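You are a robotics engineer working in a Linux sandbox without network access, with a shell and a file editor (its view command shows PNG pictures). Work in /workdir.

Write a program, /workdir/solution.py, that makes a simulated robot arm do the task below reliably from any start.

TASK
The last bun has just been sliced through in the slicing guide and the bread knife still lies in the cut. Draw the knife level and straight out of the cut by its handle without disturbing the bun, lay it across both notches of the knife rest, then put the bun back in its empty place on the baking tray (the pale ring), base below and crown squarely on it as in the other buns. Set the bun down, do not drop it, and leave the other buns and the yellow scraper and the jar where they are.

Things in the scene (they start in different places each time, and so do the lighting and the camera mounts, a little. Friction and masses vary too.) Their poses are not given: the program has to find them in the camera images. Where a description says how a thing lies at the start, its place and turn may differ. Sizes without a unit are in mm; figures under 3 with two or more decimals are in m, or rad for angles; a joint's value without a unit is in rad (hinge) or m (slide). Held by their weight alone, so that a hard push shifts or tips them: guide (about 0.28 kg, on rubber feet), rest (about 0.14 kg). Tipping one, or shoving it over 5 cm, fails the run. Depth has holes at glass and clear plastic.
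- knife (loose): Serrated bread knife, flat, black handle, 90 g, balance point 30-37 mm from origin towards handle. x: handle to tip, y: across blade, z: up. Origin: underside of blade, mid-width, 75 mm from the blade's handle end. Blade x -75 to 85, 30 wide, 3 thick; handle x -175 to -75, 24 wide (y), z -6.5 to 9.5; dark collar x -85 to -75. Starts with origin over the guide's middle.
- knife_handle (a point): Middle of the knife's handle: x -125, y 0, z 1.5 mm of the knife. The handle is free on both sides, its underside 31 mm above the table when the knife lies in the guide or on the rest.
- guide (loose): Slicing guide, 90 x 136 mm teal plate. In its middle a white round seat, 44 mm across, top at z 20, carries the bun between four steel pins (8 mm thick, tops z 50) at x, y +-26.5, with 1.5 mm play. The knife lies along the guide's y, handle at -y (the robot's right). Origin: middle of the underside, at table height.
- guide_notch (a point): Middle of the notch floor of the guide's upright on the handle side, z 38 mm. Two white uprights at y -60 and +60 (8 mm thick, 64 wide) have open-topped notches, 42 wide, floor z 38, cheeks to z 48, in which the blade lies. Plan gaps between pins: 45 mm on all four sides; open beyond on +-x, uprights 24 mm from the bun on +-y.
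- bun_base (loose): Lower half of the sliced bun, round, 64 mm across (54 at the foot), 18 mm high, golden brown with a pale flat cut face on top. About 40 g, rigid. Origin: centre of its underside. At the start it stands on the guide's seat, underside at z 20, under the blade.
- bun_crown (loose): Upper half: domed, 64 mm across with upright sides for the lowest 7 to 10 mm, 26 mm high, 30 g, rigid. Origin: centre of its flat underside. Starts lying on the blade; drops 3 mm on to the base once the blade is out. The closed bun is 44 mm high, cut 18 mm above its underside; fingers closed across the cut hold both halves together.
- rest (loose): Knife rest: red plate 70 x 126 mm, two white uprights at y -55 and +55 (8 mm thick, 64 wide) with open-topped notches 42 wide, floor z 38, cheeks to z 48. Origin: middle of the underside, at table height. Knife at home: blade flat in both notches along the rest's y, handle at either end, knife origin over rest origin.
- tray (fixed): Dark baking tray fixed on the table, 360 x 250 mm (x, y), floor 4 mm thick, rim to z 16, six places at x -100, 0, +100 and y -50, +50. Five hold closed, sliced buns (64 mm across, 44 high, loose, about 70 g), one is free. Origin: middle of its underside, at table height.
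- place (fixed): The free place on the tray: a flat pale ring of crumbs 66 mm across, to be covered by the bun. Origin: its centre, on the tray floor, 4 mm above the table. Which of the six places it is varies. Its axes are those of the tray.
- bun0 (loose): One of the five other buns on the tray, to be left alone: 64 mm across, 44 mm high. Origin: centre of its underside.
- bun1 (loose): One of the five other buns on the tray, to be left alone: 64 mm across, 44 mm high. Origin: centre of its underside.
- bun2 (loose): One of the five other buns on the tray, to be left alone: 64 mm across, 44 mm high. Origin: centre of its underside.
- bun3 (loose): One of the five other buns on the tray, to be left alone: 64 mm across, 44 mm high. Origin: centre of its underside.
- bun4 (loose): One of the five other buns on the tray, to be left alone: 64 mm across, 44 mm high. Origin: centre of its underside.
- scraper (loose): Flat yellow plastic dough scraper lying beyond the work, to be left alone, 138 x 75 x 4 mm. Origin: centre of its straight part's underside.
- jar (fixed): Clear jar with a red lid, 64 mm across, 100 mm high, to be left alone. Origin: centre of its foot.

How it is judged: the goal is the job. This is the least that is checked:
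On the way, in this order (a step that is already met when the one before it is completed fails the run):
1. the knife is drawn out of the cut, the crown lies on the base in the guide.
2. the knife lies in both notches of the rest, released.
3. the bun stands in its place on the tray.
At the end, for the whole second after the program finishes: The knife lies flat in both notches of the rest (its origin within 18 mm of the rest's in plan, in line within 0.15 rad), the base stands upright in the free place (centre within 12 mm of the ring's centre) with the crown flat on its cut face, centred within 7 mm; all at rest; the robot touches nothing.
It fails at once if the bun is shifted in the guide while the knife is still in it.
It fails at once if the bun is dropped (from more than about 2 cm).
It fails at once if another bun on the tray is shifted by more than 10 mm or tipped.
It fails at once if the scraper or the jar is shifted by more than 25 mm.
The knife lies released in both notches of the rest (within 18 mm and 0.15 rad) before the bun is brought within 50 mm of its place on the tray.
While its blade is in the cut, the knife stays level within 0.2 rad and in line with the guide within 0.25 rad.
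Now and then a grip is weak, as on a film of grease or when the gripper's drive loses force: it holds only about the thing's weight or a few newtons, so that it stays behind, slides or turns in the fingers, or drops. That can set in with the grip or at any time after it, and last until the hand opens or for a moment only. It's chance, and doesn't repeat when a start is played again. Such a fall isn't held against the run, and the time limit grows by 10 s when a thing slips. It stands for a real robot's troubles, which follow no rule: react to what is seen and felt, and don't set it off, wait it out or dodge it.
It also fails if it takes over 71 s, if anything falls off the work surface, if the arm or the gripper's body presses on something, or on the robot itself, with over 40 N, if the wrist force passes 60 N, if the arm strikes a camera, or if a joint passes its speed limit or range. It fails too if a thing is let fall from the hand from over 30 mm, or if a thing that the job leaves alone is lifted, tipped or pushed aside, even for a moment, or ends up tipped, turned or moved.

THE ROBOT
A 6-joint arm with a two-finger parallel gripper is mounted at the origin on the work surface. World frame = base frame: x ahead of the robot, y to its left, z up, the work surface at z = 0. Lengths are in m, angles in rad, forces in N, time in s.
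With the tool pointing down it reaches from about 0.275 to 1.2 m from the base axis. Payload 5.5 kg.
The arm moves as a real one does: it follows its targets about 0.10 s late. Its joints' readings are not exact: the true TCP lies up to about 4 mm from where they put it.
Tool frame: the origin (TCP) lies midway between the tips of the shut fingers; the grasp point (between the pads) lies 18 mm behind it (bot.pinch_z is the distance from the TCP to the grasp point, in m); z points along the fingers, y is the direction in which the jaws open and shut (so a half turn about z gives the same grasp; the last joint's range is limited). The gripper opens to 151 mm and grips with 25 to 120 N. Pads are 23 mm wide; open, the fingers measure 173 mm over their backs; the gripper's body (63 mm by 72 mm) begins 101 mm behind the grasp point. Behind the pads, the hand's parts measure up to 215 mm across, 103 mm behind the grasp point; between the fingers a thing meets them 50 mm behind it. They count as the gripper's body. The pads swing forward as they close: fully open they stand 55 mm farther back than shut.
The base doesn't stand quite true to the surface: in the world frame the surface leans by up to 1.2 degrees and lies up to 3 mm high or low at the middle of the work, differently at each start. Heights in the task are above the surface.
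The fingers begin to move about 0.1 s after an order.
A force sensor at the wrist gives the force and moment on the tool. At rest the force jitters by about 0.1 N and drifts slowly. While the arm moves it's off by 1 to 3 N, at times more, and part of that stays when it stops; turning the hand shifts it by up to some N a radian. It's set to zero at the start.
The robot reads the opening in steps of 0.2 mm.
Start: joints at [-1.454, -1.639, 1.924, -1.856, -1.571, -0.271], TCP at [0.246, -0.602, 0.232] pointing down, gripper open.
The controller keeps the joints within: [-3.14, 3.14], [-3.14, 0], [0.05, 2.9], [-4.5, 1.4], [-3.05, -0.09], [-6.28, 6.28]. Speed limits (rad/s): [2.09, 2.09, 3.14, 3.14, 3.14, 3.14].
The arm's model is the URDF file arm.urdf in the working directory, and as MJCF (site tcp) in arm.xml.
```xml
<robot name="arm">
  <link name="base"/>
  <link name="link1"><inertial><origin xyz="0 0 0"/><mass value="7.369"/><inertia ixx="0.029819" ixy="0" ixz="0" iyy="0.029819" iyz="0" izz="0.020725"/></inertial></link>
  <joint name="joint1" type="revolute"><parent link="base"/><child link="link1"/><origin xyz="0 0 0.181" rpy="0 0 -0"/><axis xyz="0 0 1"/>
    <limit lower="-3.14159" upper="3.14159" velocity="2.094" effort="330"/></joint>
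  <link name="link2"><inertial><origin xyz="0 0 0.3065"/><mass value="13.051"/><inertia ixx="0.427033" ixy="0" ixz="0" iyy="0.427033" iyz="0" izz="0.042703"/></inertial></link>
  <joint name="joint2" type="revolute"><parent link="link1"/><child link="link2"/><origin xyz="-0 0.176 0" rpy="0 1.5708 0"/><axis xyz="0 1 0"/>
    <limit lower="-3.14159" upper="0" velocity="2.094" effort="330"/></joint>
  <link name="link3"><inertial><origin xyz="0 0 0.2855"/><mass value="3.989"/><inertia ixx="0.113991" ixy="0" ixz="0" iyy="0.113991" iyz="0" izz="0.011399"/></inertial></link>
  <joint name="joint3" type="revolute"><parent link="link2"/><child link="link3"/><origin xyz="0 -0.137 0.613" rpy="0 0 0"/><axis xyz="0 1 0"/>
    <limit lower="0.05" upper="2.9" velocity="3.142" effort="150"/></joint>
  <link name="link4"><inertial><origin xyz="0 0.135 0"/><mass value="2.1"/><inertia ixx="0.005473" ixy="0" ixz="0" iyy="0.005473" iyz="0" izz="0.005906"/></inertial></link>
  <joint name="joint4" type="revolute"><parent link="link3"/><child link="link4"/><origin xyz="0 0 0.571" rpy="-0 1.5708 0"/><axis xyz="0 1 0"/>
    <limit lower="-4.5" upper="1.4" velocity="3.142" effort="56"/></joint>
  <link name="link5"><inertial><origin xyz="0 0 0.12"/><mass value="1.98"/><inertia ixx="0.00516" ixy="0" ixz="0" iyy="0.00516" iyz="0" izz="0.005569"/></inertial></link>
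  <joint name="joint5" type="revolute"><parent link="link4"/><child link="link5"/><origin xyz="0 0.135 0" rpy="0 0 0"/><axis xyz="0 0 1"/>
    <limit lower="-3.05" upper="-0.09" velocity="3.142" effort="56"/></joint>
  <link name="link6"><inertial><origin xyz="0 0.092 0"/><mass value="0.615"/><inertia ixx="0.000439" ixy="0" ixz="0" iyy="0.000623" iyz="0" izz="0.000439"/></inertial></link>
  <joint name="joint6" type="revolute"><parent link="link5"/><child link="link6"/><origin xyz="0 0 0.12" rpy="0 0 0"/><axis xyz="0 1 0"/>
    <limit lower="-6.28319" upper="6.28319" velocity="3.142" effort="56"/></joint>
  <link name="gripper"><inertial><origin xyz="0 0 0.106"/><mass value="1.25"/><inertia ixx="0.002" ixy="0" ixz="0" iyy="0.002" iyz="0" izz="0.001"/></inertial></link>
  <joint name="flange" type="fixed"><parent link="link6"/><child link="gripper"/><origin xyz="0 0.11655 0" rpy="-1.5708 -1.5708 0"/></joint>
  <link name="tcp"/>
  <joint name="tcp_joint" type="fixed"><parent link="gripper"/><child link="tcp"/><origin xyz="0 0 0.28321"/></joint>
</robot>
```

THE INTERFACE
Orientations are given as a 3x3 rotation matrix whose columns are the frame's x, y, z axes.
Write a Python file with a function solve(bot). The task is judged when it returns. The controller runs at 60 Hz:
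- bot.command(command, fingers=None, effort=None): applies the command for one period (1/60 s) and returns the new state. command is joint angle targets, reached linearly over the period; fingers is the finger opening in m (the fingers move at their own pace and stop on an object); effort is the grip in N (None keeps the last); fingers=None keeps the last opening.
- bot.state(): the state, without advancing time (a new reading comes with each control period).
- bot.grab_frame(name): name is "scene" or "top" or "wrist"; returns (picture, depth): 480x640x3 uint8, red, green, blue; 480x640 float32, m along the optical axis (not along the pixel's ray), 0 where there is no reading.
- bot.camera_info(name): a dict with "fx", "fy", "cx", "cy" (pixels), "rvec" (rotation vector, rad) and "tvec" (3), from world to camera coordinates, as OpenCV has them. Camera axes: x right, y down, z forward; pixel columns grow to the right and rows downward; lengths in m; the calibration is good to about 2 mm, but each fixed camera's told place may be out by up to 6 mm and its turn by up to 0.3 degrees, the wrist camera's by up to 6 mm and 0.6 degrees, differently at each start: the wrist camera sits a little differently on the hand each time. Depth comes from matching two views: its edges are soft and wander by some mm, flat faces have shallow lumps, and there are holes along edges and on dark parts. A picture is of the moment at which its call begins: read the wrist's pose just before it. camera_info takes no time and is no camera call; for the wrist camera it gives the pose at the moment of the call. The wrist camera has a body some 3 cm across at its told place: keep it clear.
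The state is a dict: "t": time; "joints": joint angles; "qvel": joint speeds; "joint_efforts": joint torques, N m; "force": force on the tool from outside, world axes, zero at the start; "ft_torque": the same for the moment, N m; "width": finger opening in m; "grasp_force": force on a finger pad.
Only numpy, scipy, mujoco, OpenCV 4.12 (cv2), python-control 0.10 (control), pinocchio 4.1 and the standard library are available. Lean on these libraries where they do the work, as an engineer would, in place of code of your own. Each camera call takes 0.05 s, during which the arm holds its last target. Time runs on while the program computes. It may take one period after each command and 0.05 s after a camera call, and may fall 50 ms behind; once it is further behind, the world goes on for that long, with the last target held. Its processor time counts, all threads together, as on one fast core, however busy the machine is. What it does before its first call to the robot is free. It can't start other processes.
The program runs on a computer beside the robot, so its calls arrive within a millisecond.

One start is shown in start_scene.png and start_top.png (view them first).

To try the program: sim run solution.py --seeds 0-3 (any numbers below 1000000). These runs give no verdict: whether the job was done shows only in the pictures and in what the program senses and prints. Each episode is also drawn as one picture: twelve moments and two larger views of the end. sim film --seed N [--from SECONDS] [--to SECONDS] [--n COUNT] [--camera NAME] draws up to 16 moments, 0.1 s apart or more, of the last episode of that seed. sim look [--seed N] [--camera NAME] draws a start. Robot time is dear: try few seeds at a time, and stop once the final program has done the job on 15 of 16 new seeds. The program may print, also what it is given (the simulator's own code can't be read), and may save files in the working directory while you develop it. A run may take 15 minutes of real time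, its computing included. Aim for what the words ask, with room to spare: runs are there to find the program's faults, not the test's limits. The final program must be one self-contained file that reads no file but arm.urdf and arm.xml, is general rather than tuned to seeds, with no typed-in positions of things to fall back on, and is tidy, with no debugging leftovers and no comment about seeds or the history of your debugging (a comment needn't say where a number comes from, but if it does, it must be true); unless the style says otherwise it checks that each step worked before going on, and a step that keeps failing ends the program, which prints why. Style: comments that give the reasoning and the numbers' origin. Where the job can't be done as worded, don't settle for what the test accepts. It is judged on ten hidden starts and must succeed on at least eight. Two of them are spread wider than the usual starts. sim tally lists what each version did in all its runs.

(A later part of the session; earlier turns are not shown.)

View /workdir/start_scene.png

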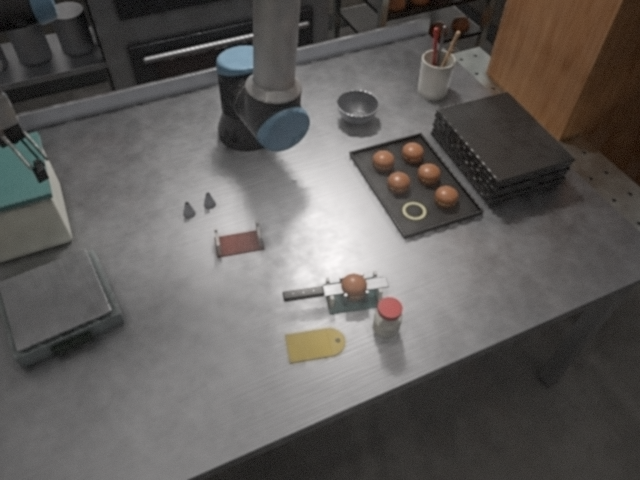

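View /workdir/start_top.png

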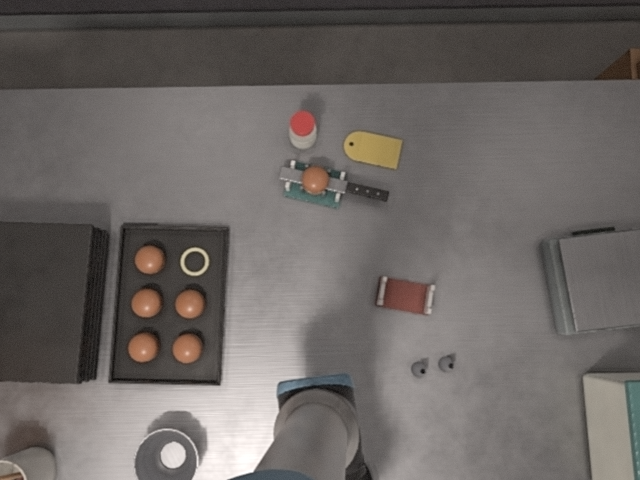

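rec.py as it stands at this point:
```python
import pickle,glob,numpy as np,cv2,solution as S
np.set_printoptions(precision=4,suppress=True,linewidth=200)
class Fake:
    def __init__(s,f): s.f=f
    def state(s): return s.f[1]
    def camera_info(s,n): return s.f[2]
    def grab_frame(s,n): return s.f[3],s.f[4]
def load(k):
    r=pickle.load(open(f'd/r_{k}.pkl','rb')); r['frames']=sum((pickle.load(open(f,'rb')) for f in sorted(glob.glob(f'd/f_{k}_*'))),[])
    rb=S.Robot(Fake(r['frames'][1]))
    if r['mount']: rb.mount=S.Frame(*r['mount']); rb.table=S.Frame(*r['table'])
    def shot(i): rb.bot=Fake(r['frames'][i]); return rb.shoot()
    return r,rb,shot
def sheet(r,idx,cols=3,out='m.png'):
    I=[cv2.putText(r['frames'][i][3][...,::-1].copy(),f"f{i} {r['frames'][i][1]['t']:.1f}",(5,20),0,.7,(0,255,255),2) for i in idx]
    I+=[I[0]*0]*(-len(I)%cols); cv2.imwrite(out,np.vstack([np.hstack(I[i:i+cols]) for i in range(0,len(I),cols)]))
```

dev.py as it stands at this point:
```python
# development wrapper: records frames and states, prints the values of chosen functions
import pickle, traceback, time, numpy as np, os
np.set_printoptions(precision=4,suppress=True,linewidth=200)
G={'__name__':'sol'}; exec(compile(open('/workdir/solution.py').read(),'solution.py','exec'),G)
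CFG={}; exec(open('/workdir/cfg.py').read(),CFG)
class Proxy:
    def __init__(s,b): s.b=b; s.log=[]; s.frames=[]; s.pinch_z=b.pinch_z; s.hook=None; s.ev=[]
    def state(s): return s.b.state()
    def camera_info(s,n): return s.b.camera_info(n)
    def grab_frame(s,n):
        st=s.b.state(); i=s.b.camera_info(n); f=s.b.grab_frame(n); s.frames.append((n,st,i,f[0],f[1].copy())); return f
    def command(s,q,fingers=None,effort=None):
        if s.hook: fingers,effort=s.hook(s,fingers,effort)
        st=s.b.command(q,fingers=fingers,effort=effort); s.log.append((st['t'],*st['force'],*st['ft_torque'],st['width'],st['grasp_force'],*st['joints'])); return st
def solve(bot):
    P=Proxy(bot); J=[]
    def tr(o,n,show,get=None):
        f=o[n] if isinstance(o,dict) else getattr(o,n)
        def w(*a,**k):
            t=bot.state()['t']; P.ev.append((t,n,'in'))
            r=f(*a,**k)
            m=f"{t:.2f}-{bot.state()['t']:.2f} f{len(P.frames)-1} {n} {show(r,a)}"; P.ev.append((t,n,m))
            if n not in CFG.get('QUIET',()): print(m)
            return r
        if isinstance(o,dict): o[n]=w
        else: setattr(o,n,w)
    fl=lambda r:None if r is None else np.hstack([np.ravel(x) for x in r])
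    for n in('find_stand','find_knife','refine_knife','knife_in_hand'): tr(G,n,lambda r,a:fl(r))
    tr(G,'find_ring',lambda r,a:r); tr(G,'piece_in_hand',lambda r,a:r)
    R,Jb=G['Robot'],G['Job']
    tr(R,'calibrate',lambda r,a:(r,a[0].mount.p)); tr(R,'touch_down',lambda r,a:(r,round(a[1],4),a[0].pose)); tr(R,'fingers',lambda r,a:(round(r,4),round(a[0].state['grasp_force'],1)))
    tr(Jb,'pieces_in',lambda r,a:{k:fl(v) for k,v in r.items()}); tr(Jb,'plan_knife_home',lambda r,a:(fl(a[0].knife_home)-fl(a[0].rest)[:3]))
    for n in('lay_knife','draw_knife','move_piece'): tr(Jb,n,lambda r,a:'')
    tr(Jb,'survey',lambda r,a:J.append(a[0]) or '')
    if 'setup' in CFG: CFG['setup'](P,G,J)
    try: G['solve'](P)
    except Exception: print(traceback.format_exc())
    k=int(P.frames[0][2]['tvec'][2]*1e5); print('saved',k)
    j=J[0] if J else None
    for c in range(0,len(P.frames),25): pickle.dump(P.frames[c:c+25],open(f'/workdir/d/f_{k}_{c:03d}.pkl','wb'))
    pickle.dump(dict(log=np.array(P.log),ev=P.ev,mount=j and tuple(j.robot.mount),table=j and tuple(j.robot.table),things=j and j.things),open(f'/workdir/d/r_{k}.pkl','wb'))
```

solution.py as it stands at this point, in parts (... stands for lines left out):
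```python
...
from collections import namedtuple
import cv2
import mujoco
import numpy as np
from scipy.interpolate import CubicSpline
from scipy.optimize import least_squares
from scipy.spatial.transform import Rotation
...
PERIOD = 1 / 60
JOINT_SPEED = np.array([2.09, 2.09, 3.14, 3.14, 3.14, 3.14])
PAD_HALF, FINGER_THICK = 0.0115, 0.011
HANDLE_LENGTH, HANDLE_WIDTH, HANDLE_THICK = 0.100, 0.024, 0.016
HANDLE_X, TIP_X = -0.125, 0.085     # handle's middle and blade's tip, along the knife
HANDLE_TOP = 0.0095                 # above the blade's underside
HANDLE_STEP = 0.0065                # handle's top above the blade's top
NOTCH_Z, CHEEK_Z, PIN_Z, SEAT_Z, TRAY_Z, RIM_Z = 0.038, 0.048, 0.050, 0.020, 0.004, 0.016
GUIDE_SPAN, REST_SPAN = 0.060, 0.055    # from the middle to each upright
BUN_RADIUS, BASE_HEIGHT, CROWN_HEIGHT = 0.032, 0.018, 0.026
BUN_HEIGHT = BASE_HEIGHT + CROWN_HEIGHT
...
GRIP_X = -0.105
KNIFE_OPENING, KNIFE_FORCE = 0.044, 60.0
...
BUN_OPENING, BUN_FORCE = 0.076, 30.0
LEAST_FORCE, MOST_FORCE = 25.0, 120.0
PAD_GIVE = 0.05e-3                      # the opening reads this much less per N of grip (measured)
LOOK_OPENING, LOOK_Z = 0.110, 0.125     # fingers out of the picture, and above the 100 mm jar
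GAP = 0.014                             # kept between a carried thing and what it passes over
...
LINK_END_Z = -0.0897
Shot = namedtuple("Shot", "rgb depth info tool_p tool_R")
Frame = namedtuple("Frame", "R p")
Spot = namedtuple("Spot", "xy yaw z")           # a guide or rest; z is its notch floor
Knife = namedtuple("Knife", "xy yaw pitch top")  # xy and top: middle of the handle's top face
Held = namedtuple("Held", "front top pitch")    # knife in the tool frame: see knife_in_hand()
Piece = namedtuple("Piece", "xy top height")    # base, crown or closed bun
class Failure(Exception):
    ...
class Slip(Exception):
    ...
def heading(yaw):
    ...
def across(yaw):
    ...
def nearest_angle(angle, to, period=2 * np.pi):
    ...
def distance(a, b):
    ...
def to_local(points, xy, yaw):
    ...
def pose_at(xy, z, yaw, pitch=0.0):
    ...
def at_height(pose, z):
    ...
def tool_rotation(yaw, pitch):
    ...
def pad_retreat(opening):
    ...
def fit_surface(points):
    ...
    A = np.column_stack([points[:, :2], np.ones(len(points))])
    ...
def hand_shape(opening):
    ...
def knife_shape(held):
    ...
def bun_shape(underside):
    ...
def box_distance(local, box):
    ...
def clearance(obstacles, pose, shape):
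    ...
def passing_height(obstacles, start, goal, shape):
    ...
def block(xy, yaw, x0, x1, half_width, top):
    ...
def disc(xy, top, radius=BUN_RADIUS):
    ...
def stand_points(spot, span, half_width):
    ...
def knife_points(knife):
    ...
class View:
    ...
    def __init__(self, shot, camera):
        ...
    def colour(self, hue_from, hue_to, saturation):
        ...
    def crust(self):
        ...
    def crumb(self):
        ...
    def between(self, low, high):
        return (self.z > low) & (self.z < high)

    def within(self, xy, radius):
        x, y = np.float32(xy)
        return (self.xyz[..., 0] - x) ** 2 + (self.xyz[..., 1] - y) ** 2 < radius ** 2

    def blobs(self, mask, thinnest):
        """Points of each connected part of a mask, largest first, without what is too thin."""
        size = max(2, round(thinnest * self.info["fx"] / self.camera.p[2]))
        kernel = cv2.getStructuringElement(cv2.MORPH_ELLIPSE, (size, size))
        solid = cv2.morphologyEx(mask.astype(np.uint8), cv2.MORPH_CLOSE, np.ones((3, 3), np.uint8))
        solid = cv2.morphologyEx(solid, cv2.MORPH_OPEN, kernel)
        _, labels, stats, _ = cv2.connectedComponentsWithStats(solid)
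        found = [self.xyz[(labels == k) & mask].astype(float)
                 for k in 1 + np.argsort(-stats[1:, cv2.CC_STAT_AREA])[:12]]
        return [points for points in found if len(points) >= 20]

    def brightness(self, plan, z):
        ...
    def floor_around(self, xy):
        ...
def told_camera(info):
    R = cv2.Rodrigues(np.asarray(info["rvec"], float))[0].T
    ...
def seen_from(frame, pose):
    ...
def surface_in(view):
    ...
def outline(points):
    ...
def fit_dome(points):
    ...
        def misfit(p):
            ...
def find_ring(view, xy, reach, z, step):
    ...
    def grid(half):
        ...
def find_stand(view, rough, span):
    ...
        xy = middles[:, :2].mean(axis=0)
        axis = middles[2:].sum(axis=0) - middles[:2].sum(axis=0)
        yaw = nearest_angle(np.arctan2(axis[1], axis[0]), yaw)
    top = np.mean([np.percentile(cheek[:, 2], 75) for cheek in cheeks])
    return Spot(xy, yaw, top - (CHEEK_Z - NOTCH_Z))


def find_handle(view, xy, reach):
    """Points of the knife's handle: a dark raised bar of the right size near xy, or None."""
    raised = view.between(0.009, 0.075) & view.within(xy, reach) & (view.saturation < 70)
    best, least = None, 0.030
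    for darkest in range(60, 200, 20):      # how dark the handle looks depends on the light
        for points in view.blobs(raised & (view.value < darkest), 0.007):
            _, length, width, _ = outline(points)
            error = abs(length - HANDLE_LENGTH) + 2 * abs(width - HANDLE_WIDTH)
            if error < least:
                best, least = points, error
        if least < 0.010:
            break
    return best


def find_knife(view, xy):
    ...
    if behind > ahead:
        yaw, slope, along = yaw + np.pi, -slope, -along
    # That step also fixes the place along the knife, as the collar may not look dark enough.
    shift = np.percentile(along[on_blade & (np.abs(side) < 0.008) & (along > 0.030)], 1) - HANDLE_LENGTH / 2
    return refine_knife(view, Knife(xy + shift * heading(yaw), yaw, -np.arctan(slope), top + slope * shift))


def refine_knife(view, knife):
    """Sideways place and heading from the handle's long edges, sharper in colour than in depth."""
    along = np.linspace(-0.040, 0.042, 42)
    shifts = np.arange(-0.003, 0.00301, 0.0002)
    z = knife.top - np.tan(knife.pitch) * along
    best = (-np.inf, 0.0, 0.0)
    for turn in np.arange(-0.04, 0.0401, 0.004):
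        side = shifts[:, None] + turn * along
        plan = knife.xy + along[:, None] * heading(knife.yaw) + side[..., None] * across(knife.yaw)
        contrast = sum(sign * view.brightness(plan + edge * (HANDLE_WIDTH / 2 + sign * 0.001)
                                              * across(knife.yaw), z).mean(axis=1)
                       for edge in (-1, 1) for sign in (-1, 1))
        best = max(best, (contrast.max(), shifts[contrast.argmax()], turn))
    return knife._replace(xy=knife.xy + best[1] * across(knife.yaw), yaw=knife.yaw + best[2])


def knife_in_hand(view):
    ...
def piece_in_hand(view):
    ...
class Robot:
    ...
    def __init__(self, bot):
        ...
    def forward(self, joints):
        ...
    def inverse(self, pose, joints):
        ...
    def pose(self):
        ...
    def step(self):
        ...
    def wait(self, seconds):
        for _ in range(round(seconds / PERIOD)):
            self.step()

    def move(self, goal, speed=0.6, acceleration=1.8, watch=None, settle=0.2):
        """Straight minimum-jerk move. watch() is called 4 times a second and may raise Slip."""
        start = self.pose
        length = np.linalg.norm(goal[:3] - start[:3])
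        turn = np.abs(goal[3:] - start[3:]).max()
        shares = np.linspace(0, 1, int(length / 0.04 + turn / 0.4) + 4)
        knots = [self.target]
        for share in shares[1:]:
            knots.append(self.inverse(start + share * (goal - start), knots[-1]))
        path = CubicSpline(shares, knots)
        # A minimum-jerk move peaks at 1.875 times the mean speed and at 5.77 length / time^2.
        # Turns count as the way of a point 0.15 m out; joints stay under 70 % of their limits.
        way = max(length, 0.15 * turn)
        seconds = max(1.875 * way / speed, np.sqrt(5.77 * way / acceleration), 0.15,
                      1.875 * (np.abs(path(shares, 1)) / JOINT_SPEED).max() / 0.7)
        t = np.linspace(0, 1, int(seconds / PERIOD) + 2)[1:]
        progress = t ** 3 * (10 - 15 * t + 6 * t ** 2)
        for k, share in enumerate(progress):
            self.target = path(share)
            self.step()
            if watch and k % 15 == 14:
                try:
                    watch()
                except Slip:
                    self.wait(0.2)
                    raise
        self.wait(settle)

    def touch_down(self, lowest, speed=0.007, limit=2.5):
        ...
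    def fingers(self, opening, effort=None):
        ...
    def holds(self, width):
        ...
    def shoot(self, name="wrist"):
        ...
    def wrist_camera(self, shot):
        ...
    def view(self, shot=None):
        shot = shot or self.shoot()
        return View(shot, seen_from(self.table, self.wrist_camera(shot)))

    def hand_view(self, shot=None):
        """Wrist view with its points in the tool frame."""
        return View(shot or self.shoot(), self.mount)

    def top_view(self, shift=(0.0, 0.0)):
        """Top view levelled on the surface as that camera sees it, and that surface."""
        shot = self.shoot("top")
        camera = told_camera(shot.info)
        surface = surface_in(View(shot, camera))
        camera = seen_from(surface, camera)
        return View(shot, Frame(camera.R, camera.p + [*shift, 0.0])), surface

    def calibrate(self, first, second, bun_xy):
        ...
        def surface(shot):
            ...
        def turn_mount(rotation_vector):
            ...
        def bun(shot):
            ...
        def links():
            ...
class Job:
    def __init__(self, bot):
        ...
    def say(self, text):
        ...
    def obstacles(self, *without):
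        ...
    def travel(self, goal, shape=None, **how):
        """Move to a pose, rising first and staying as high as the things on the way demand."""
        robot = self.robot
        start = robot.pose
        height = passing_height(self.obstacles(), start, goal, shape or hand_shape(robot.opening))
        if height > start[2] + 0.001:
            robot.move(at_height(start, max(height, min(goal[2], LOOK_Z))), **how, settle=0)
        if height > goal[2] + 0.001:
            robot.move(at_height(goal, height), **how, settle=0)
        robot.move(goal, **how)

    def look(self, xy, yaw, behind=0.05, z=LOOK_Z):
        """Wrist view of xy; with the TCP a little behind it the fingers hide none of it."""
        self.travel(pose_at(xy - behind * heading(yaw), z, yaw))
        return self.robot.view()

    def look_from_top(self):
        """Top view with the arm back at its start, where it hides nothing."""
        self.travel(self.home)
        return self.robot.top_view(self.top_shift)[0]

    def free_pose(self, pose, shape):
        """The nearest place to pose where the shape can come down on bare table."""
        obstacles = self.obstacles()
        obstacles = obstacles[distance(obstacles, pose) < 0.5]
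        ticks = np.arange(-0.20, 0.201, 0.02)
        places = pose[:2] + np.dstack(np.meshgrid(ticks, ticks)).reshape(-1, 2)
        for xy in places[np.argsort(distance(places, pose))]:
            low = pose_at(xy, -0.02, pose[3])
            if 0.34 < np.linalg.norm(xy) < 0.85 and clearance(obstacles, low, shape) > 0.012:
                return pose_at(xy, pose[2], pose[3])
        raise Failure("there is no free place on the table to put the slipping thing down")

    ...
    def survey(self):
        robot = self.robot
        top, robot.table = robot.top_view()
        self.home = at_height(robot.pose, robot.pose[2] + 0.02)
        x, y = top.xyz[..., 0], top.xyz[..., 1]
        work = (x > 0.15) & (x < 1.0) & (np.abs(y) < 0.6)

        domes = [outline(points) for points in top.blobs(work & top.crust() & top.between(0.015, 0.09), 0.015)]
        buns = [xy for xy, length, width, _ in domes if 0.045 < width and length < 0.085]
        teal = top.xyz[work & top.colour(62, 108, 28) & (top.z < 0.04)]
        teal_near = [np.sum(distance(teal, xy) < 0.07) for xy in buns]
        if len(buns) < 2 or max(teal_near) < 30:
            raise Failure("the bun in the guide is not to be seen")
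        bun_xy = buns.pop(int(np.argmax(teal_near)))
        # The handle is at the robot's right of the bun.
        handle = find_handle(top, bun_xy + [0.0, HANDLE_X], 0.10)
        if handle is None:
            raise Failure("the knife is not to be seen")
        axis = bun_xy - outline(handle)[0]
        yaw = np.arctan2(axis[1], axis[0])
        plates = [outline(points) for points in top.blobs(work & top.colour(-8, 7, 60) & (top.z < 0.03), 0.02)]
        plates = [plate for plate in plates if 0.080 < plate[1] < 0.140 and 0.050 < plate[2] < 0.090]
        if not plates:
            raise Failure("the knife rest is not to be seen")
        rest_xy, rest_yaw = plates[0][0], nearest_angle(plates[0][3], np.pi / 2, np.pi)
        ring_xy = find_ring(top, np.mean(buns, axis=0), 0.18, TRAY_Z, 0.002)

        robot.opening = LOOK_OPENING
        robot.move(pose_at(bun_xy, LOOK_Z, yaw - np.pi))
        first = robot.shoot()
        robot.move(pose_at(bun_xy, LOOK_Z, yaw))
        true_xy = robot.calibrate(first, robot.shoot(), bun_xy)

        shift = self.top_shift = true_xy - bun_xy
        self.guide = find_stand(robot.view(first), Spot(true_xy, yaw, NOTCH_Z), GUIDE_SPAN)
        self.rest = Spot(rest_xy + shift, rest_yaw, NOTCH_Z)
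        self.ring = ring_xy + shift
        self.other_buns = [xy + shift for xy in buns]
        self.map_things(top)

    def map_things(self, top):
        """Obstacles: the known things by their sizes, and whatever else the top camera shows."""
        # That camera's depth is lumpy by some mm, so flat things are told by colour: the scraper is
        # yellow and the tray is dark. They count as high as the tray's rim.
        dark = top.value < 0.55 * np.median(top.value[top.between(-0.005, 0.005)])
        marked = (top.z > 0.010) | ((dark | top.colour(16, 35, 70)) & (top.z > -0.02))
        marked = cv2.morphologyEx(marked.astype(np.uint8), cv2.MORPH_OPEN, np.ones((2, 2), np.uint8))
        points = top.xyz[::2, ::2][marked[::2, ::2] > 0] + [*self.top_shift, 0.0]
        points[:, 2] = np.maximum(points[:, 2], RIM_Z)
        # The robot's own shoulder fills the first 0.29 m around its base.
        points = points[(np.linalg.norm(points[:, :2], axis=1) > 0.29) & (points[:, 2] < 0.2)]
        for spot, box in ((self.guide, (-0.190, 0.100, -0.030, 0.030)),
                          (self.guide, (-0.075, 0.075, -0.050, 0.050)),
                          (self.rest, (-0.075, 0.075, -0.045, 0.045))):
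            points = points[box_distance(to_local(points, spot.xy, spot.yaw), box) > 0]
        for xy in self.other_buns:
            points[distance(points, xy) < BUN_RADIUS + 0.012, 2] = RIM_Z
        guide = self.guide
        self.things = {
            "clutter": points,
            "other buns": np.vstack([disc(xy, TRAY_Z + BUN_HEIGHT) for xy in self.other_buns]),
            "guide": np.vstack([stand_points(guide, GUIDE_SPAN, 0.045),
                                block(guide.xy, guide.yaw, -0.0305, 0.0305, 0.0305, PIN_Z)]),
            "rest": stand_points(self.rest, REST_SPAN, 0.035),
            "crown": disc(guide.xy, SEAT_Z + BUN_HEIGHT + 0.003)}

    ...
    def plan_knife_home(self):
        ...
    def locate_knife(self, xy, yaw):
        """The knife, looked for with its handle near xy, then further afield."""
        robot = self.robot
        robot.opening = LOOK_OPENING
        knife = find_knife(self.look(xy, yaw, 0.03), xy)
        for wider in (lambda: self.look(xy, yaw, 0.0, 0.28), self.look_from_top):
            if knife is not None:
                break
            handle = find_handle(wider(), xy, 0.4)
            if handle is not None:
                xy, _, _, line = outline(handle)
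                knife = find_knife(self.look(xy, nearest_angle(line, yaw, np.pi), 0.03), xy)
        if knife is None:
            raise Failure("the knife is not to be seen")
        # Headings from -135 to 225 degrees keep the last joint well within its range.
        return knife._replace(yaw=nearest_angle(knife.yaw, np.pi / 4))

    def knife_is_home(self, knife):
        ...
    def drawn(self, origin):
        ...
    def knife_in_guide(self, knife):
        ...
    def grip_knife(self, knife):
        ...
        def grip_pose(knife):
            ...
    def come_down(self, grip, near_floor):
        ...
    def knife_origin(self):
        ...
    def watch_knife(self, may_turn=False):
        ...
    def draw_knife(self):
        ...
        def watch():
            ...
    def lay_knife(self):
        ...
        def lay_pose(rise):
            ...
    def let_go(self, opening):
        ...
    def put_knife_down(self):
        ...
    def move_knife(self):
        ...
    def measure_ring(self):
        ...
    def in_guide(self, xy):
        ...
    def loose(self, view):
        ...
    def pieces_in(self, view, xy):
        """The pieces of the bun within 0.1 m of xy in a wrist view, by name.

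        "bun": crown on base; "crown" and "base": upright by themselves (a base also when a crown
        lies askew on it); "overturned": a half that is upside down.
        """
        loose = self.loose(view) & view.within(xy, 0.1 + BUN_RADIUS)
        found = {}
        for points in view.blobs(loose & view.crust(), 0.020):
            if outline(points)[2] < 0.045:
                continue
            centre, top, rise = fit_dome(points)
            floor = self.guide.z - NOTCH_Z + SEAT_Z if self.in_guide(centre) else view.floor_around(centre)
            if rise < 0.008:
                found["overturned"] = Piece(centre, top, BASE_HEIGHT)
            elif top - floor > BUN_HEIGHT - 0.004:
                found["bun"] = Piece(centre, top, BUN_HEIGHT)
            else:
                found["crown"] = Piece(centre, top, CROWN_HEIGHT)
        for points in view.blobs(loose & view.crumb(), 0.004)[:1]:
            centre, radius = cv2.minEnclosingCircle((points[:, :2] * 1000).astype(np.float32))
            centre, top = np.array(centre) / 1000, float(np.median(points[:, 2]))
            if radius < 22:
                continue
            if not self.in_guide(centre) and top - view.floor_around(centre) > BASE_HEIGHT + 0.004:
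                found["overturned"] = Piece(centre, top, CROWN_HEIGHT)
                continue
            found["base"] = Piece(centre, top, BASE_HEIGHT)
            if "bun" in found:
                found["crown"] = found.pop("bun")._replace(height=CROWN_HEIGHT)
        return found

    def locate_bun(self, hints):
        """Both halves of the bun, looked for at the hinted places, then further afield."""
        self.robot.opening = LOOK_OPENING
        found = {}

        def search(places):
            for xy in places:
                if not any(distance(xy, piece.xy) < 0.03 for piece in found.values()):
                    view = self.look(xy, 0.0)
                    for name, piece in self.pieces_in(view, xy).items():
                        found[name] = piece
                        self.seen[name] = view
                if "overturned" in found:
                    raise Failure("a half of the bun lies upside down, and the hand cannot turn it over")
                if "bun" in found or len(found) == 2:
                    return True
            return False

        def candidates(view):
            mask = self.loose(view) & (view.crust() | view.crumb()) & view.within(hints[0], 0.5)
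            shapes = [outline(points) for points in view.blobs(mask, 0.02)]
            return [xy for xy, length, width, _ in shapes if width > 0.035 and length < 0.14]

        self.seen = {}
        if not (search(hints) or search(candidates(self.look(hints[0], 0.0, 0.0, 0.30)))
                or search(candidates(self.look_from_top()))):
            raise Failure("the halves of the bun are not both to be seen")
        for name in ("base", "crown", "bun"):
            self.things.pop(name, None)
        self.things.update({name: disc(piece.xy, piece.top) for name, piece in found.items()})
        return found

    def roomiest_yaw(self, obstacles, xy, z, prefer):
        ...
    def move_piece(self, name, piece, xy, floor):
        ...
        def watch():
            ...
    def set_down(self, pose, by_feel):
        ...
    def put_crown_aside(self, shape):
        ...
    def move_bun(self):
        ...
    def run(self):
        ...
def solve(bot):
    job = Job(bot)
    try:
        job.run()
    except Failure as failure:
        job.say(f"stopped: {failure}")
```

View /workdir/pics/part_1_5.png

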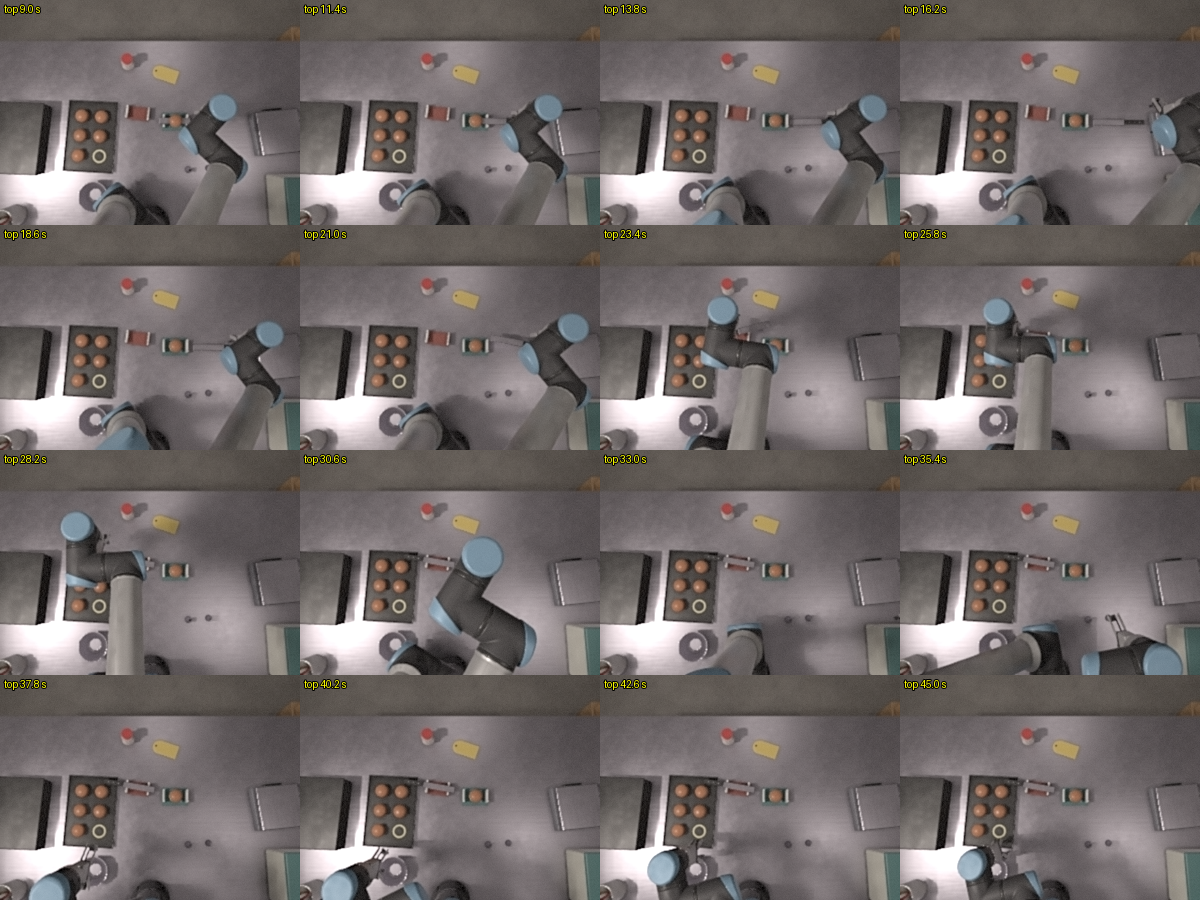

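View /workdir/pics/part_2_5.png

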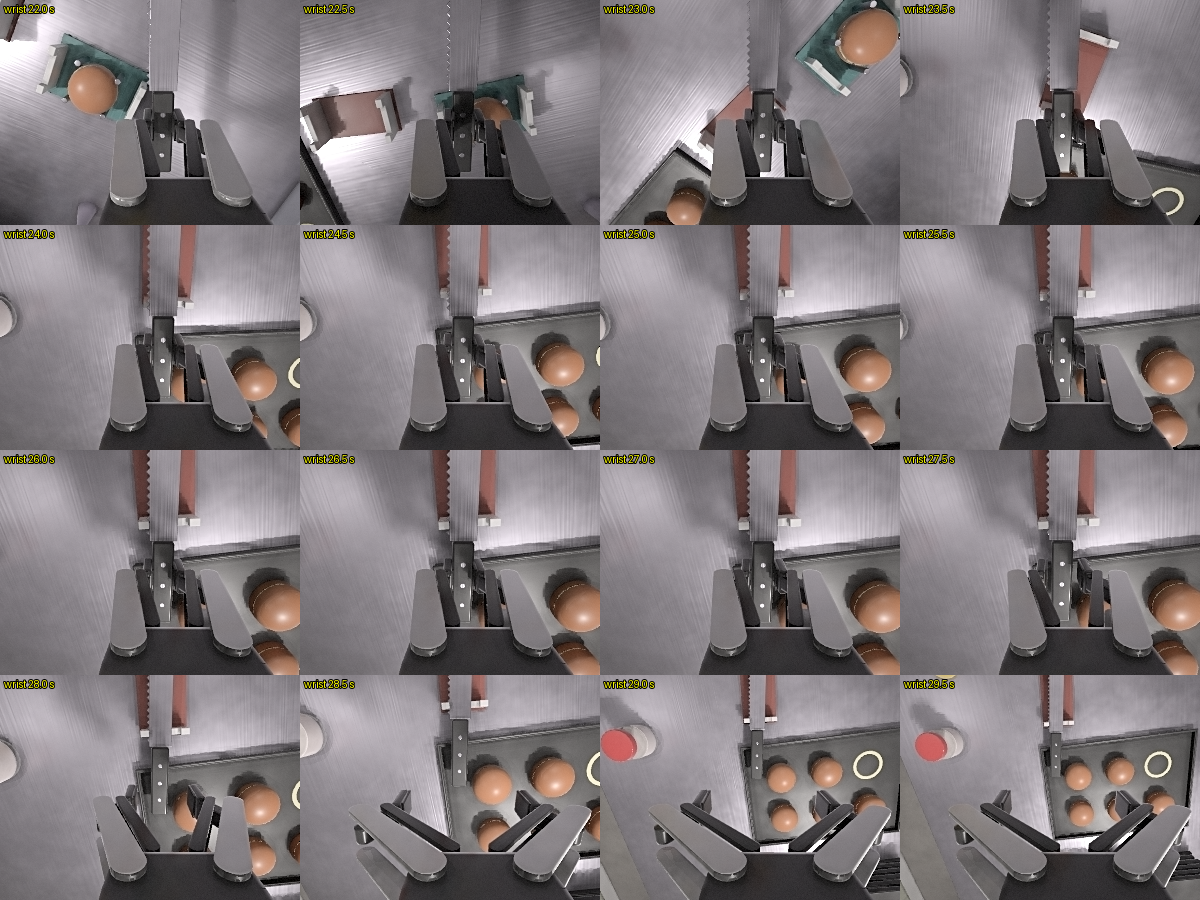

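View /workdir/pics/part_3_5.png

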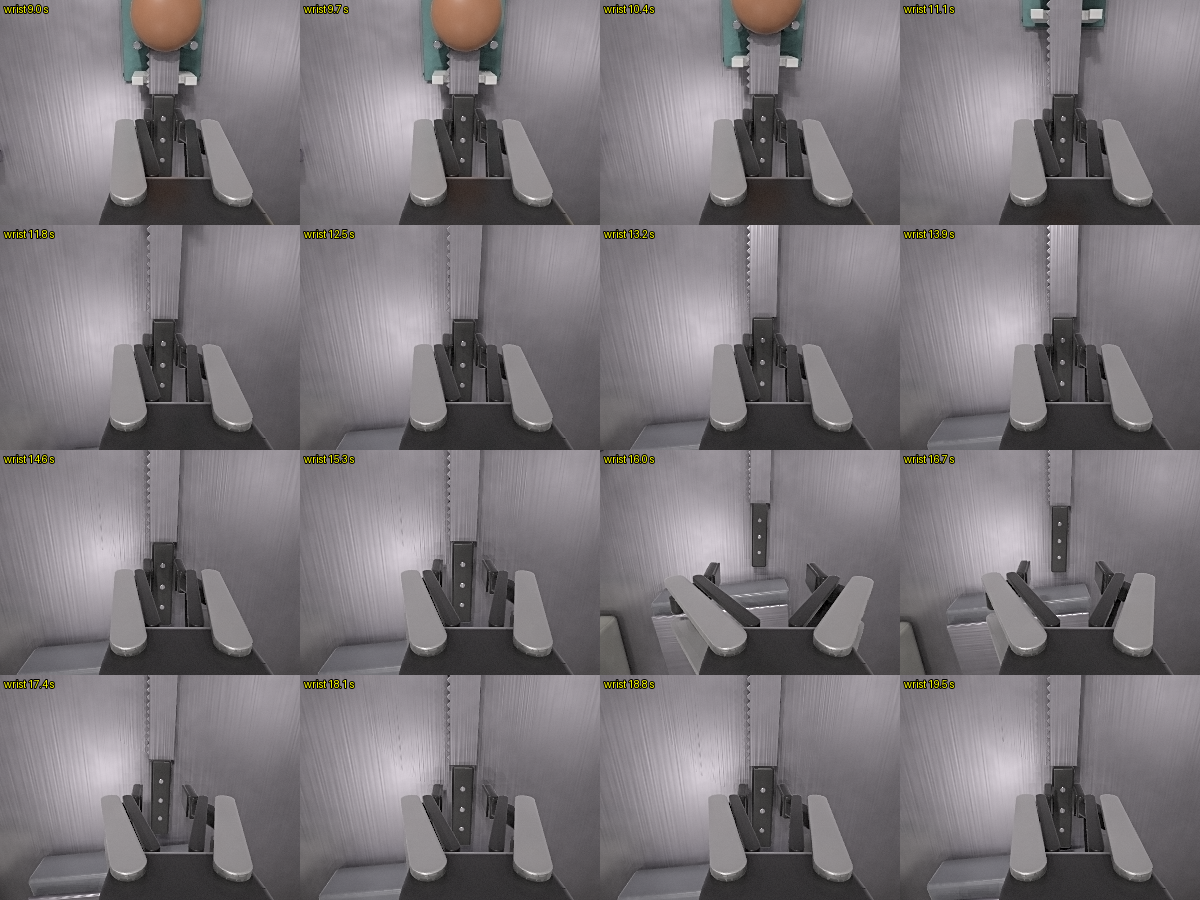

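```bash
cd /workdir; python - <<'E'
s=open('solution.py').read()
a=s.index("def find_handle("); b=s.index("def refine_knife(")
s=s[:a]+'''def find_handle(top, xy):
    """Middle of the handle in the top view: a dark raised bar of the right size near xy."""
    raised = top.between(0.015, 0.075) & top.within(xy, 0.10) & (top.saturation < 70)
    bars = [outline(points) for darkest in range(50, 170, 15)   # how dark depends on the light
            for points in top.blobs(raised & (top.value < darkest), 0.007)]
    errors = [abs(length - HANDLE_LENGTH) + 2 * abs(width - HANDLE_WIDTH) for _, length, width, _ in bars]
    if min(errors, default=1.0) > 0.040:
        raise Failure("the knife is not to be seen")
    return bars[int(np.argmin(errors))][0]


def find_knife(view):
    """The knife in a wrist view, or None.

    It is known by its shape, as its colour is that of the tray: a smooth bar standing free on
    both sides, from one end of which the blade goes on a step lower.
    """
    for patch in view.blobs(view.smooth() & view.between(0.009, 0.085), 0.007):
        xy, length, width, yaw = outline(patch)
        # The depth's soft edges take a few mm off each side.
        if not (0.075 < length < 0.110 and 0.011 < width < 0.028):
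            continue
        slope, top = np.polyfit(to_local(patch, xy, yaw)[:, 0], patch[:, 2], 1)
        points = view.xyz[view.within(xy, 0.09) & (view.z < 0.10)].astype(float)
        along, side = to_local(points, xy, yaw).T
        below = top + slope * along - points[:, 2]
        beside = (np.abs(along) < 0.035) & (np.abs(np.abs(side) - 0.019) < 0.003)
        if np.sum(beside & (below > 0.009)) < 0.5 * beside.sum():
            continue
        for end in (1, -1):
            strip = (np.abs(side) < 0.008) & (end * along > 0.030)
            blade = strip & (np.abs(below - HANDLE_STEP) < HANDLE_STEP / 2)
            beyond = end * along > 0.058
            if np.sum(blade & beyond) > max(40, 0.7 * np.sum(strip & beyond)):
                shift = np.percentile(end * along[blade], 1) - HANDLE_LENGTH / 2
                yaw += (end < 0) * np.pi
                return refine_knife(view, Knife(xy + shift * heading(yaw), yaw, -np.arctan(end * slope),
                                                top + end * slope * shift))
    return None


'''+s[b:]
s=s.replace('''    def blobs(self''','''    def smooth(self):
        """Mask of faces that slope by less than 0.6, which parts them at every step and edge."""
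        known = np.isfinite(self.z).astype(np.float32)
        z = cv2.blur(np.nan_to_num(self.z), (5, 5)) / np.maximum(cv2.blur(known, (5, 5)), 1e-3)
        pixel = (self.camera.p[2] - z) / self.info["fx"]
        return np.hypot(*np.gradient(z)) < 0.6 * pixel

    def blobs(self''')
s=s.replace('''        handle = find_handle(top, bun_xy + [0.0, HANDLE_X], 0.10)
        if handle is None:
            raise Failure("the knife is not to be seen")
        axis = bun_xy - outline(handle)[0]
''','''        axis = bun_xy - find_handle(top, bun_xy + [0.0, HANDLE_X])
''')
a=s.index("    def look_from_top("); b=s.index("    def free_pose(")
s=s[:a]+'''    def wide_views(self, xy):
        """Two crossed views from high up, each about 0.7 by 0.3 m, to search around xy."""
        for yaw in sorted((0.0, np.pi / 2), key=lambda yaw: abs(yaw - self.robot.pose[3])):
            yield self.look(xy, yaw, 0.0, 0.28)

'''+s[b:]
s=s.replace('''        self.travel(pose_at(xy - behind * heading(yaw), z, yaw))
''','''        place = xy - behind * heading(yaw)
        place *= max(1.0, 0.33 / np.linalg.norm(place))     # the arm reaches in only to 0.275 m
        self.robot.opening = LOOK_OPENING
        self.travel(pose_at(place, z, yaw))
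''')
a=s.index("        robot = self.robot\n        robot.opening = LOOK_OPENING\n        knife = find_knife"); b=s.index("        if knife is None:\n            raise Failure(\"the knife is not to be seen\")\n        # Head")
s=s[:a]+'''        knife = find_knife(self.look(xy, yaw, 0.03))
        if knife is None:
            rough = next(filter(None, map(find_knife, self.wide_views(xy))), None)
            if rough:
                knife = find_knife(self.look(rough.xy, nearest_angle(rough.yaw, np.pi / 4), 0.03))
'''+s[b:]
s=s.replace('''        self.robot.opening = LOOK_OPENING
        found = {}
''','''        found = {}
''')
s=s.replace('''        if not (search(hints) or search(candidates(self.look(hints[0], 0.0, 0.0, 0.30)))
                or search(candidates(self.look_from_top()))):''','''        if not (search(hints) or any(search(candidates(view)) for view in self.wide_views(hints[0]))):''')
s=s.replace("        self.home = at_height(robot.pose, robot.pose[2] + 0.02)\n","")
s=s.replace("def top_view(self, shift=(0.0, 0.0)):","def top_view(self):").replace('''        camera = seen_from(surface, camera)
        return View(shot, Frame(camera.R, camera.p + [*shift, 0.0])), surface''','''        return View(shot, seen_from(surface, camera)), surface''')
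s=s.replace("shift = self.top_shift = true_xy - bun_xy","shift = true_xy - bun_xy    # the top camera's error").replace("self.map_things(top)","self.map_things(top, shift)").replace("def map_things(self, top):","def map_things(self, top, shift):").replace("[*self.top_shift, 0.0]","[*shift, 0.0]")
s=s.replace('''            self.step()
            if watch and''','''            self.step()
            # Free moves read up to about 7 N; more means that the hand has met something.
            if np.linalg.norm(self.state["force"]) > 15.0 + pressing:
                self.target = np.array(self.state["joints"])
                self.wait(0.2)
                raise Slip("the hand has met something")
            if watch and''')
s=s.replace("        progress = t ** 3 *","        pressing = np.linalg.norm(self.state[\"force\"])\n        progress = t ** 3 *")
s=s.replace("    except Failure as failure:","    except (Failure, Slip) as failure:")
open('solution.py','w').write(s)
s=open('dev.py').read()
s=s.replace("s.frames.append((n,st,i,f[0],f[1].copy())); return f","s.frames.append((n,st,i,f[0],f[1].copy())); k=int(s.frames[0][2]['tvec'][2]*1e5); pickle.dump(s.frames[-1:],open(f'/workdir/d/f_{k}_{len(s.frames)-1:03d}.pkl','wb')); return f")
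s=s.replace("    for c in range(0,len(P.frames),25): pickle.dump(P.frames[c:c+25],open(f'/workdir/d/f_{k}_{c:03d}.pkl','wb'))\n","")
s=s.replace("""    tr(Jb,'survey',lambda r,a:J.append(a[0]) or '')""","""    def surveyed(r,a):
        j=a[0]; J.append(j); k=int(P.frames[0][2]['tvec'][2]*1e5); print('key',k)
        pickle.dump(dict(mount=tuple(j.robot.mount),table=tuple(j.robot.table),others=j.other_buns,guide=tuple(j.guide)),open(f'/workdir/d/r_{k}.pkl','wb'))
    tr(Jb,'survey',surveyed)""")
s=s.replace("things=j and j.things)","things=j and j.things,others=j and j.other_buns,guide=j and tuple(j.guide))")
s=s.replace("    def grab_frame(s,n):\n","    def grab_frame(s,n):\n        if not s.frames:\n            for f in glob.glob('/workdir/d/f_%d_*'%int(s.b.camera_info(n)['tvec'][2]*1e5)): os.remove(f)\n").replace("import pickle,","import glob, pickle,")
open('dev.py','w').write(s)
E
cat > t1.py <<'E'
from rec import *
import time
for f in sorted(glob.glob('d/r_*')):
    k=f[4:-4]; r,rb,shot=load(k)
    for i,fr in enumerate(r['frames']):
        if i==0: continue
        if fr[1]['width']>.1:
            v=rb.view(shot(i)); t=time.time(); kn=S.find_knife(v); t=time.time()-t
            print(k,i,kn and np.hstack(kn),round(t,3),[np.round(S.outline(p)[1:3],3) for p in v.blobs(v.smooth() & v.between(0.009, 0.085), 0.007)][:5])
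    mx=0
    for i,fr in enumerate(r['frames']):
        if .06<fr[1]['width']<.066:
            v=rb.view(shot(i)); mx=max(mx,(v.crumb()&v.between(.011,.1)).sum())
    print('crumb max',mx)
E
python t1.py
```

```text
110429 1 None 0.008 [array([0.043, 0.039]), array([0.059, 0.018]), array([0.041, 0.027]), array([0.042, 0.026])]
110429 2 None 0.007 [array([0.041, 0.04 ]), array([0.049, 0.027]), array([0.036, 0.027]), array([0.056, 0.016])]
110429 3 None 0.006 [array([0.036, 0.03 ]), array([0.03 , 0.029]), array([0.052, 0.019]), array([0.029, 0.023])]
110429 4 [ 0.4582 -0.2734  1.3061  0.001   0.0477] 0.016 [array([0.093, 0.018]), array([0.041, 0.029]), array([0.01 , 0.004]), array([0.013, 0.003])]
110429 36 [ 0.6822 -0.1285  1.4701 -0.0015  0.0468] 0.016 [array([0.055, 0.03 ]), array([0.092, 0.018]), array([0.043, 0.041])]
110429 37 None 0.006 [array([0.046, 0.043]), array([0.039, 0.016]), array([0.038, 0.01 ])]
110429 38 None 0.005 [array([0.043, 0.041])]
110429 60 None 0.006 [array([0.044, 0.043]), array([0.042, 0.042]), array([0.043, 0.019]), array([0.039, 0.01 ])]
crumb max 275
110574 1 None 0.007 [array([0.043, 0.041]), array([0.058, 0.02 ]), array([0.041, 0.026]), array([0.041, 0.026])]
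110574 2 None 0.006 [array([0.042, 0.041]), array([0.048, 0.027]), array([0.037, 0.026]), array([0.052, 0.016])]
110574 3 None 0.005 [array([0.017, 0.006])]
110574 4 [ 0.6039 -0.1109  1.4925  0.0047  0.0477] 0.014 [array([0.093, 0.018]), array([0.041, 0.027]), array([0.026, 0.005])]
110574 30 [ 0.4074 -0.3068  1.7088  0.0046  0.0484] 0.014 [array([0.054, 0.029]), array([0.093, 0.018])]
110574 31 None 0.006 [array([0.043, 0.043]), array([0.033, 0.013]), array([0.028, 0.009]), array([0.007, 0.002]), array([0.005, 0.002])]
110574 32 None 0.006 [array([0.044, 0.044]), array([0.034, 0.008]), array([0.035, 0.015])]
110574 51 None 0.006 [array([0.045, 0.044]), array([0.044, 0.042]), array([0.041, 0.014]), array([0.033, 0.01 ])]
crumb max 229
110625 1 None 0.006 [array([0.06 , 0.018]), array([0.041, 0.04 ]), array([0.041, 0.028]), array([0.041, 0.027])]
110625 2 None 0.006 [array([0.043, 0.04 ]), array([0.05 , 0.028]), array([0.035, 0.027]), array([0.059, 0.018])]
110625 3 None 0.006 [array([0.043, 0.042]), array([0.049, 0.028]), array([0.037, 0.03 ])]
110625 4 [ 0.409  -0.2269  1.402   0.0029  0.0477] 0.015 [array([0.093, 0.019]), array([0.04 , 0.028]), array([0.028, 0.009]), array([0.023, 0.004]), array([0.007, 0.003])]
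110625 32 [ 0.584  -0.2152  1.4031  0.0034  0.0468] 0.015 [array([0.051, 0.046]), array([0.06 , 0.028]), array([0.095, 0.018])]
110625 33 None 0.006 [array([0.044, 0.043]), array([0.048, 0.025]), array([0.043, 0.016]), array([0.011, 0.009])]
110625 34 None 0.005 [array([0.044, 0.041])]
110625 56 None 0.007 [array([0.046, 0.042]), array([0.043, 0.041]), array([0.046, 0.025]), array([0.043, 0.015]), array([0.009, 0.008])]
crumb max 611
113798 1 None 0.007 [array([0.042, 0.04 ]), array([0.056, 0.021]), array([0.04 , 0.027]), array([0.044, 0.027])]
113798 2 None 0.006 [array([0.042, 0.042]), array([0.049, 0.029]), array([0.036, 0.027]), array([0.04 , 0.016])]
113798 3 None 0.007 [array([0.042, 0.042]), array([0.05 , 0.029]), array([0.055, 0.017]), array([0.034, 0.016]), array([0.024, 0.017])]
113798 4 [ 0.4993 -0.2267  1.5632  0.      0.0478] 0.015 [array([0.093, 0.018]), array([0.041, 0.028]), array([0.011, 0.004])]
113798 33 [ 0.6868 -0.1605  1.5493 -0.004   0.0467] 0.015 [array([0.048, 0.044]), array([0.054, 0.029]), array([0.092, 0.018])]
113798 34 None 0.007 [array([0.044, 0.042]), array([0.046, 0.023]), array([0.039, 0.012]), array([0.01 , 0.004]), array([0.009, 0.004])]
113798 35 None 0.006 [array([0.043, 0.042])]
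113798 54 None 0.008 [array([0.043, 0.043]), array([0.045, 0.042]), array([0.048, 0.022]), array([0.039, 0.01 ]), array([0.012, 0.004])]
crumb max 296
114657 1 None 0.007 [array([0.062, 0.019]), array([0.042, 0.042]), array([0.04 , 0.028]), array([0.041, 0.028])]
114657 2 None 0.006 [array([0.04 , 0.039]), array([0.05 , 0.028]), array([0.035, 0.027]), array([0.058, 0.017])]
114657 3 None 0.007 [array([0.044, 0.042]), array([0.04 , 0.029]), array([0.039, 0.028]), array([0.044, 0.018]), array([0.006, 0.003])]
114657 4 [ 0.5416 -0.156   1.3256  0.0053  0.0478] 0.015 [array([0.093, 0.019]), array([0.042, 0.029]), array([0.017, 0.005])]
114657 31 [ 0.699  -0.1742  1.5725  0.004   0.0468] 0.015 [array([0.054, 0.029]), array([0.093, 0.018])]
114657 32 None 0.006 [array([0.047, 0.039]), array([0.039, 0.01 ]), array([0.032, 0.009]), array([0.009, 0.003]), array([0.008, 0.003])]
114657 33 None 0.006 [array([0.046, 0.041]), array([0.008, 0.003])]
114657 50 None 0.007 [array([0.044, 0.04 ]), array([0.042, 0.042]), array([0.037, 0.009]), array([0.039, 0.009]), array([0.006, 0.004])]
crumb max 963
```

```bash
cd /workdir; cat > cfg.py <<'E'
import numpy as np, json
QUIET=('knife_in_hand','piece_in_hand','refine_knife','survey','lay_knife','draw_knife','move_piece','calibrate','fingers','find_stand','find_ring')
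MODES=json.load(open('/workdir/modes.json'))
def setup(P,G,J):
    key=str(int(P.b.camera_info('top')['tvec'][2]*1e5)); modes=MODES.get(key,[])
    print('modes',modes)
    done=set(); st={}
    def since(n):
        ts=[e[0] for e in P.ev if e[1]==n and e[2]=='in']; return P.b.state()['t']-ts[0] if ts else -1
    def hook(P,f,e):
        for k,(fn,t0,dur,w) in enumerate(modes):
            if k in done or fn=='high': continue
            t=since(fn)
            if t>t0:
                if t>t0+dur or f>0.001: done.add(k); continue
                return w,e
        return f,e
    P.hook=hook
    if any(m[0]=='high' for m in modes):
        o=G['Job'].come_down
        def cd(s,g,n):
            if s.robot.opening>.07 and not st: st['x']=1; g=g.copy(); g[2]+=.0135
            return o(s,g,n)
        G['Job'].come_down=cd
E
cat > modes.json <<'E'
{"110625":[["move_piece",5.2,0.25,0.068]], "114657":[["draw_knife",0,9,0.0246],["high",0,0,0]], "113798":[["lay_knife",1.5,0.22,0.028]]}
E
sim run dev.py --seeds 2,3,4,5
```

```text
seed 2: ran (34.43 s, 0.15 s of it while the program computed)
  peaks (forces smoothed over 0.04 s; joint_speed as a share of its limit): {'wrist_N': 6.94, 'joint_speed': 0.69}
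  printed:
    modes [['move_piece', 5.2, 0.25, 0.068]]
    key 110625
    5.03-6.03 f3 plan_knife_home [0. 0. 0.]
    7.15-7.15 f4 find_knife [ 0.4088 -0.2268  1.3966  0.003   0.0477]
     13.4 s  the knife is out of the cut
    17.63-18.27 f31 touch_down (True, np.float64(0.0221), array([ 0.5864, -0.1947,  0.023 ,  1.4054, -0.0027]))
    19.97-19.97 f32 find_knife [ 0.5842 -0.2153  1.403   0.0035  0.0468]
     19.9 s  the knife lies on the rest
    25.08-25.08 f34 pieces_in {'bun': array([ 0.4288, -0.1064,  0.0646,  0.044 ])}
     31.0 s  the bun has left the pads
    33.13-33.13 f49 pieces_in {'overturned': array([0.3766, 0.1763, 0.0297, 0.026 ])}
     33.1 s  stopped: a half of the bun lies upside down, and the hand cannot turn it over
    saved 110625
seed 3: ran (46.13 s, 0.11 s of it while the program computed)
  peaks (forces smoothed over 0.04 s; joint_speed as a share of its limit): {'wrist_N': 8.89, 'joint_speed': 0.69}
  printed:
    modes [['draw_knife', 0, 9, 0.0246], ['high', 0, 0, 0]]
    key 114657
    5.41-6.34 f3 plan_knife_home [0. 0. 0.]
    7.36-7.36 f4 find_knife [ 0.5414 -0.1565  1.3244  0.0042  0.0479]
     10.5 s  the knife stays behind in the cut
    12.28-12.28 f11 find_knife [ 0.5417 -0.1559  1.3273  0.0028  0.0478]
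     18.5 s  the knife is out of the cut
    22.49-23.21 f37 touch_down (True, np.float64(0.0227), array([ 0.6976, -0.1542,  0.023 ,  1.5667, -0.0021]))
    24.91-24.91 f38 find_knife [ 0.6986 -0.1748  1.567   0.003   0.0467]
     24.9 s  the knife lies on the rest
    28.66-28.66 f40 pieces_in {'bun': array([ 0.5703, -0.0357,  0.0645,  0.044 ])}
     31.2 s  the base has parted from the crown
    31.66-33.23 f43 touch_down (True, np.float64(0.0291), array([ 0.5705, -0.0337,  0.0336, -0.2483,  0.    ]))
    34.91-34.91 f44 pieces_in {'bun': array([ 0.5709, -0.0347,  0.0644,  0.044 ])}
    42.14-43.09 f60 touch_down (True, np.float64(0.0003), array([ 0.5142,  0.2736,  0.0045, -0.0704,  0.0001]))
    44.83-44.83 f61 pieces_in {'bun': array([0.5143, 0.2736, 0.049 , 0.044 ])}
     44.8 s  the bun stands in its place
    saved 114657
seed 4: ran (41.88 s, 0.17 s of it while the program computed)
  peaks (forces smoothed over 0.04 s; joint_speed as a share of its limit): {'wrist_N': 8.06, 'joint_speed': 0.69}
  printed:
    modes [['lay_knife', 1.5, 0.22, 0.028]]
    key 113798
    5.13-6.18 f3 plan_knife_home [0. 0. 0.]
    7.35-7.35 f4 find_knife [ 0.4994 -0.2267  1.5613 -0.0017  0.0478]
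     13.7 s  the knife is out of the cut
     15.8 s  the knife has left the pads
    17.80-17.80 f29 find_knife [ 0.5757 -0.3025  1.5349  0.0408  0.0172]
    19.28-20.07 f30 touch_down (False, np.float64(0.0015), array([ 0.5756, -0.2831,  0.0015,  1.5349,  0.0408]))
    23.73-24.40 f39 touch_down (True, np.float64(0.0311), array([ 0.6871, -0.1404,  0.0319,  1.5563, -0.0067]))
    26.07-26.07 f40 find_knife [ 0.6873 -0.1607  1.557  -0.0011  0.0468]
     26.0 s  the knife lies on the rest
    30.15-30.15 f42 pieces_in {'bun': array([ 0.4999, -0.1034,  0.0647,  0.044 ])}
    37.93-38.85 f60 touch_down (True, np.float64(0.0009), array([ 0.4485,  0.2829,  0.0054, -0.0025,  0.0001]))
    40.58-40.58 f61 pieces_in {'bun': array([0.4484, 0.2833, 0.05  , 0.044 ])}
     40.5 s  the bun stands in its place
    saved 113798
seed 5: ran (38.58 s, 0.11 s of it while the program computed)
  peaks (forces smoothed over 0.04 s; joint_speed as a share of its limit): {'wrist_N': 6.63, 'joint_speed': 0.69}
  printed:
    modes []
    key 114229
    5.06-6.01 f3 plan_knife_home [ 0.      0.     -3.2052]
    7.24-7.24 f4 find_knife [ 0.5086 -0.2541  1.5479  0.0011  0.0474]
     13.5 s  the knife is out of the cut
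    20.46-21.18 f40 touch_down (True, np.float64(0.0238), array([ 0.5741,  0.1701,  0.0242, -1.7601, -0.008 ]))
    22.86-22.86 f41 find_knife [0.5771 0.1896 4.5338 0.0039 0.048 ]
     22.8 s  the knife lies on the rest
    26.39-26.39 f43 pieces_in {'bun': array([ 0.5097, -0.1301,  0.0641,  0.044 ])}
    34.48-35.44 f62 touch_down (True, np.float64(0.0013), array([0.3332, 0.2623, 0.0055, 0.6759, 0.0001]))
    37.27-37.27 f63 pieces_in {'bun': array([0.3334, 0.2624, 0.05  , 0.044 ])}
     37.2 s  the bun stands in its place
    saved 114229
seed 2 drawn, picture: /workdir/pics/film_17_2.png
seed 3 drawn, picture: /workdir/pics/film_17_3.png
seed 4 drawn, picture: /workdir/pics/film_17_4.png
seed 5 drawn, picture: /workdir/pics/film_17_5.png
4 run
```

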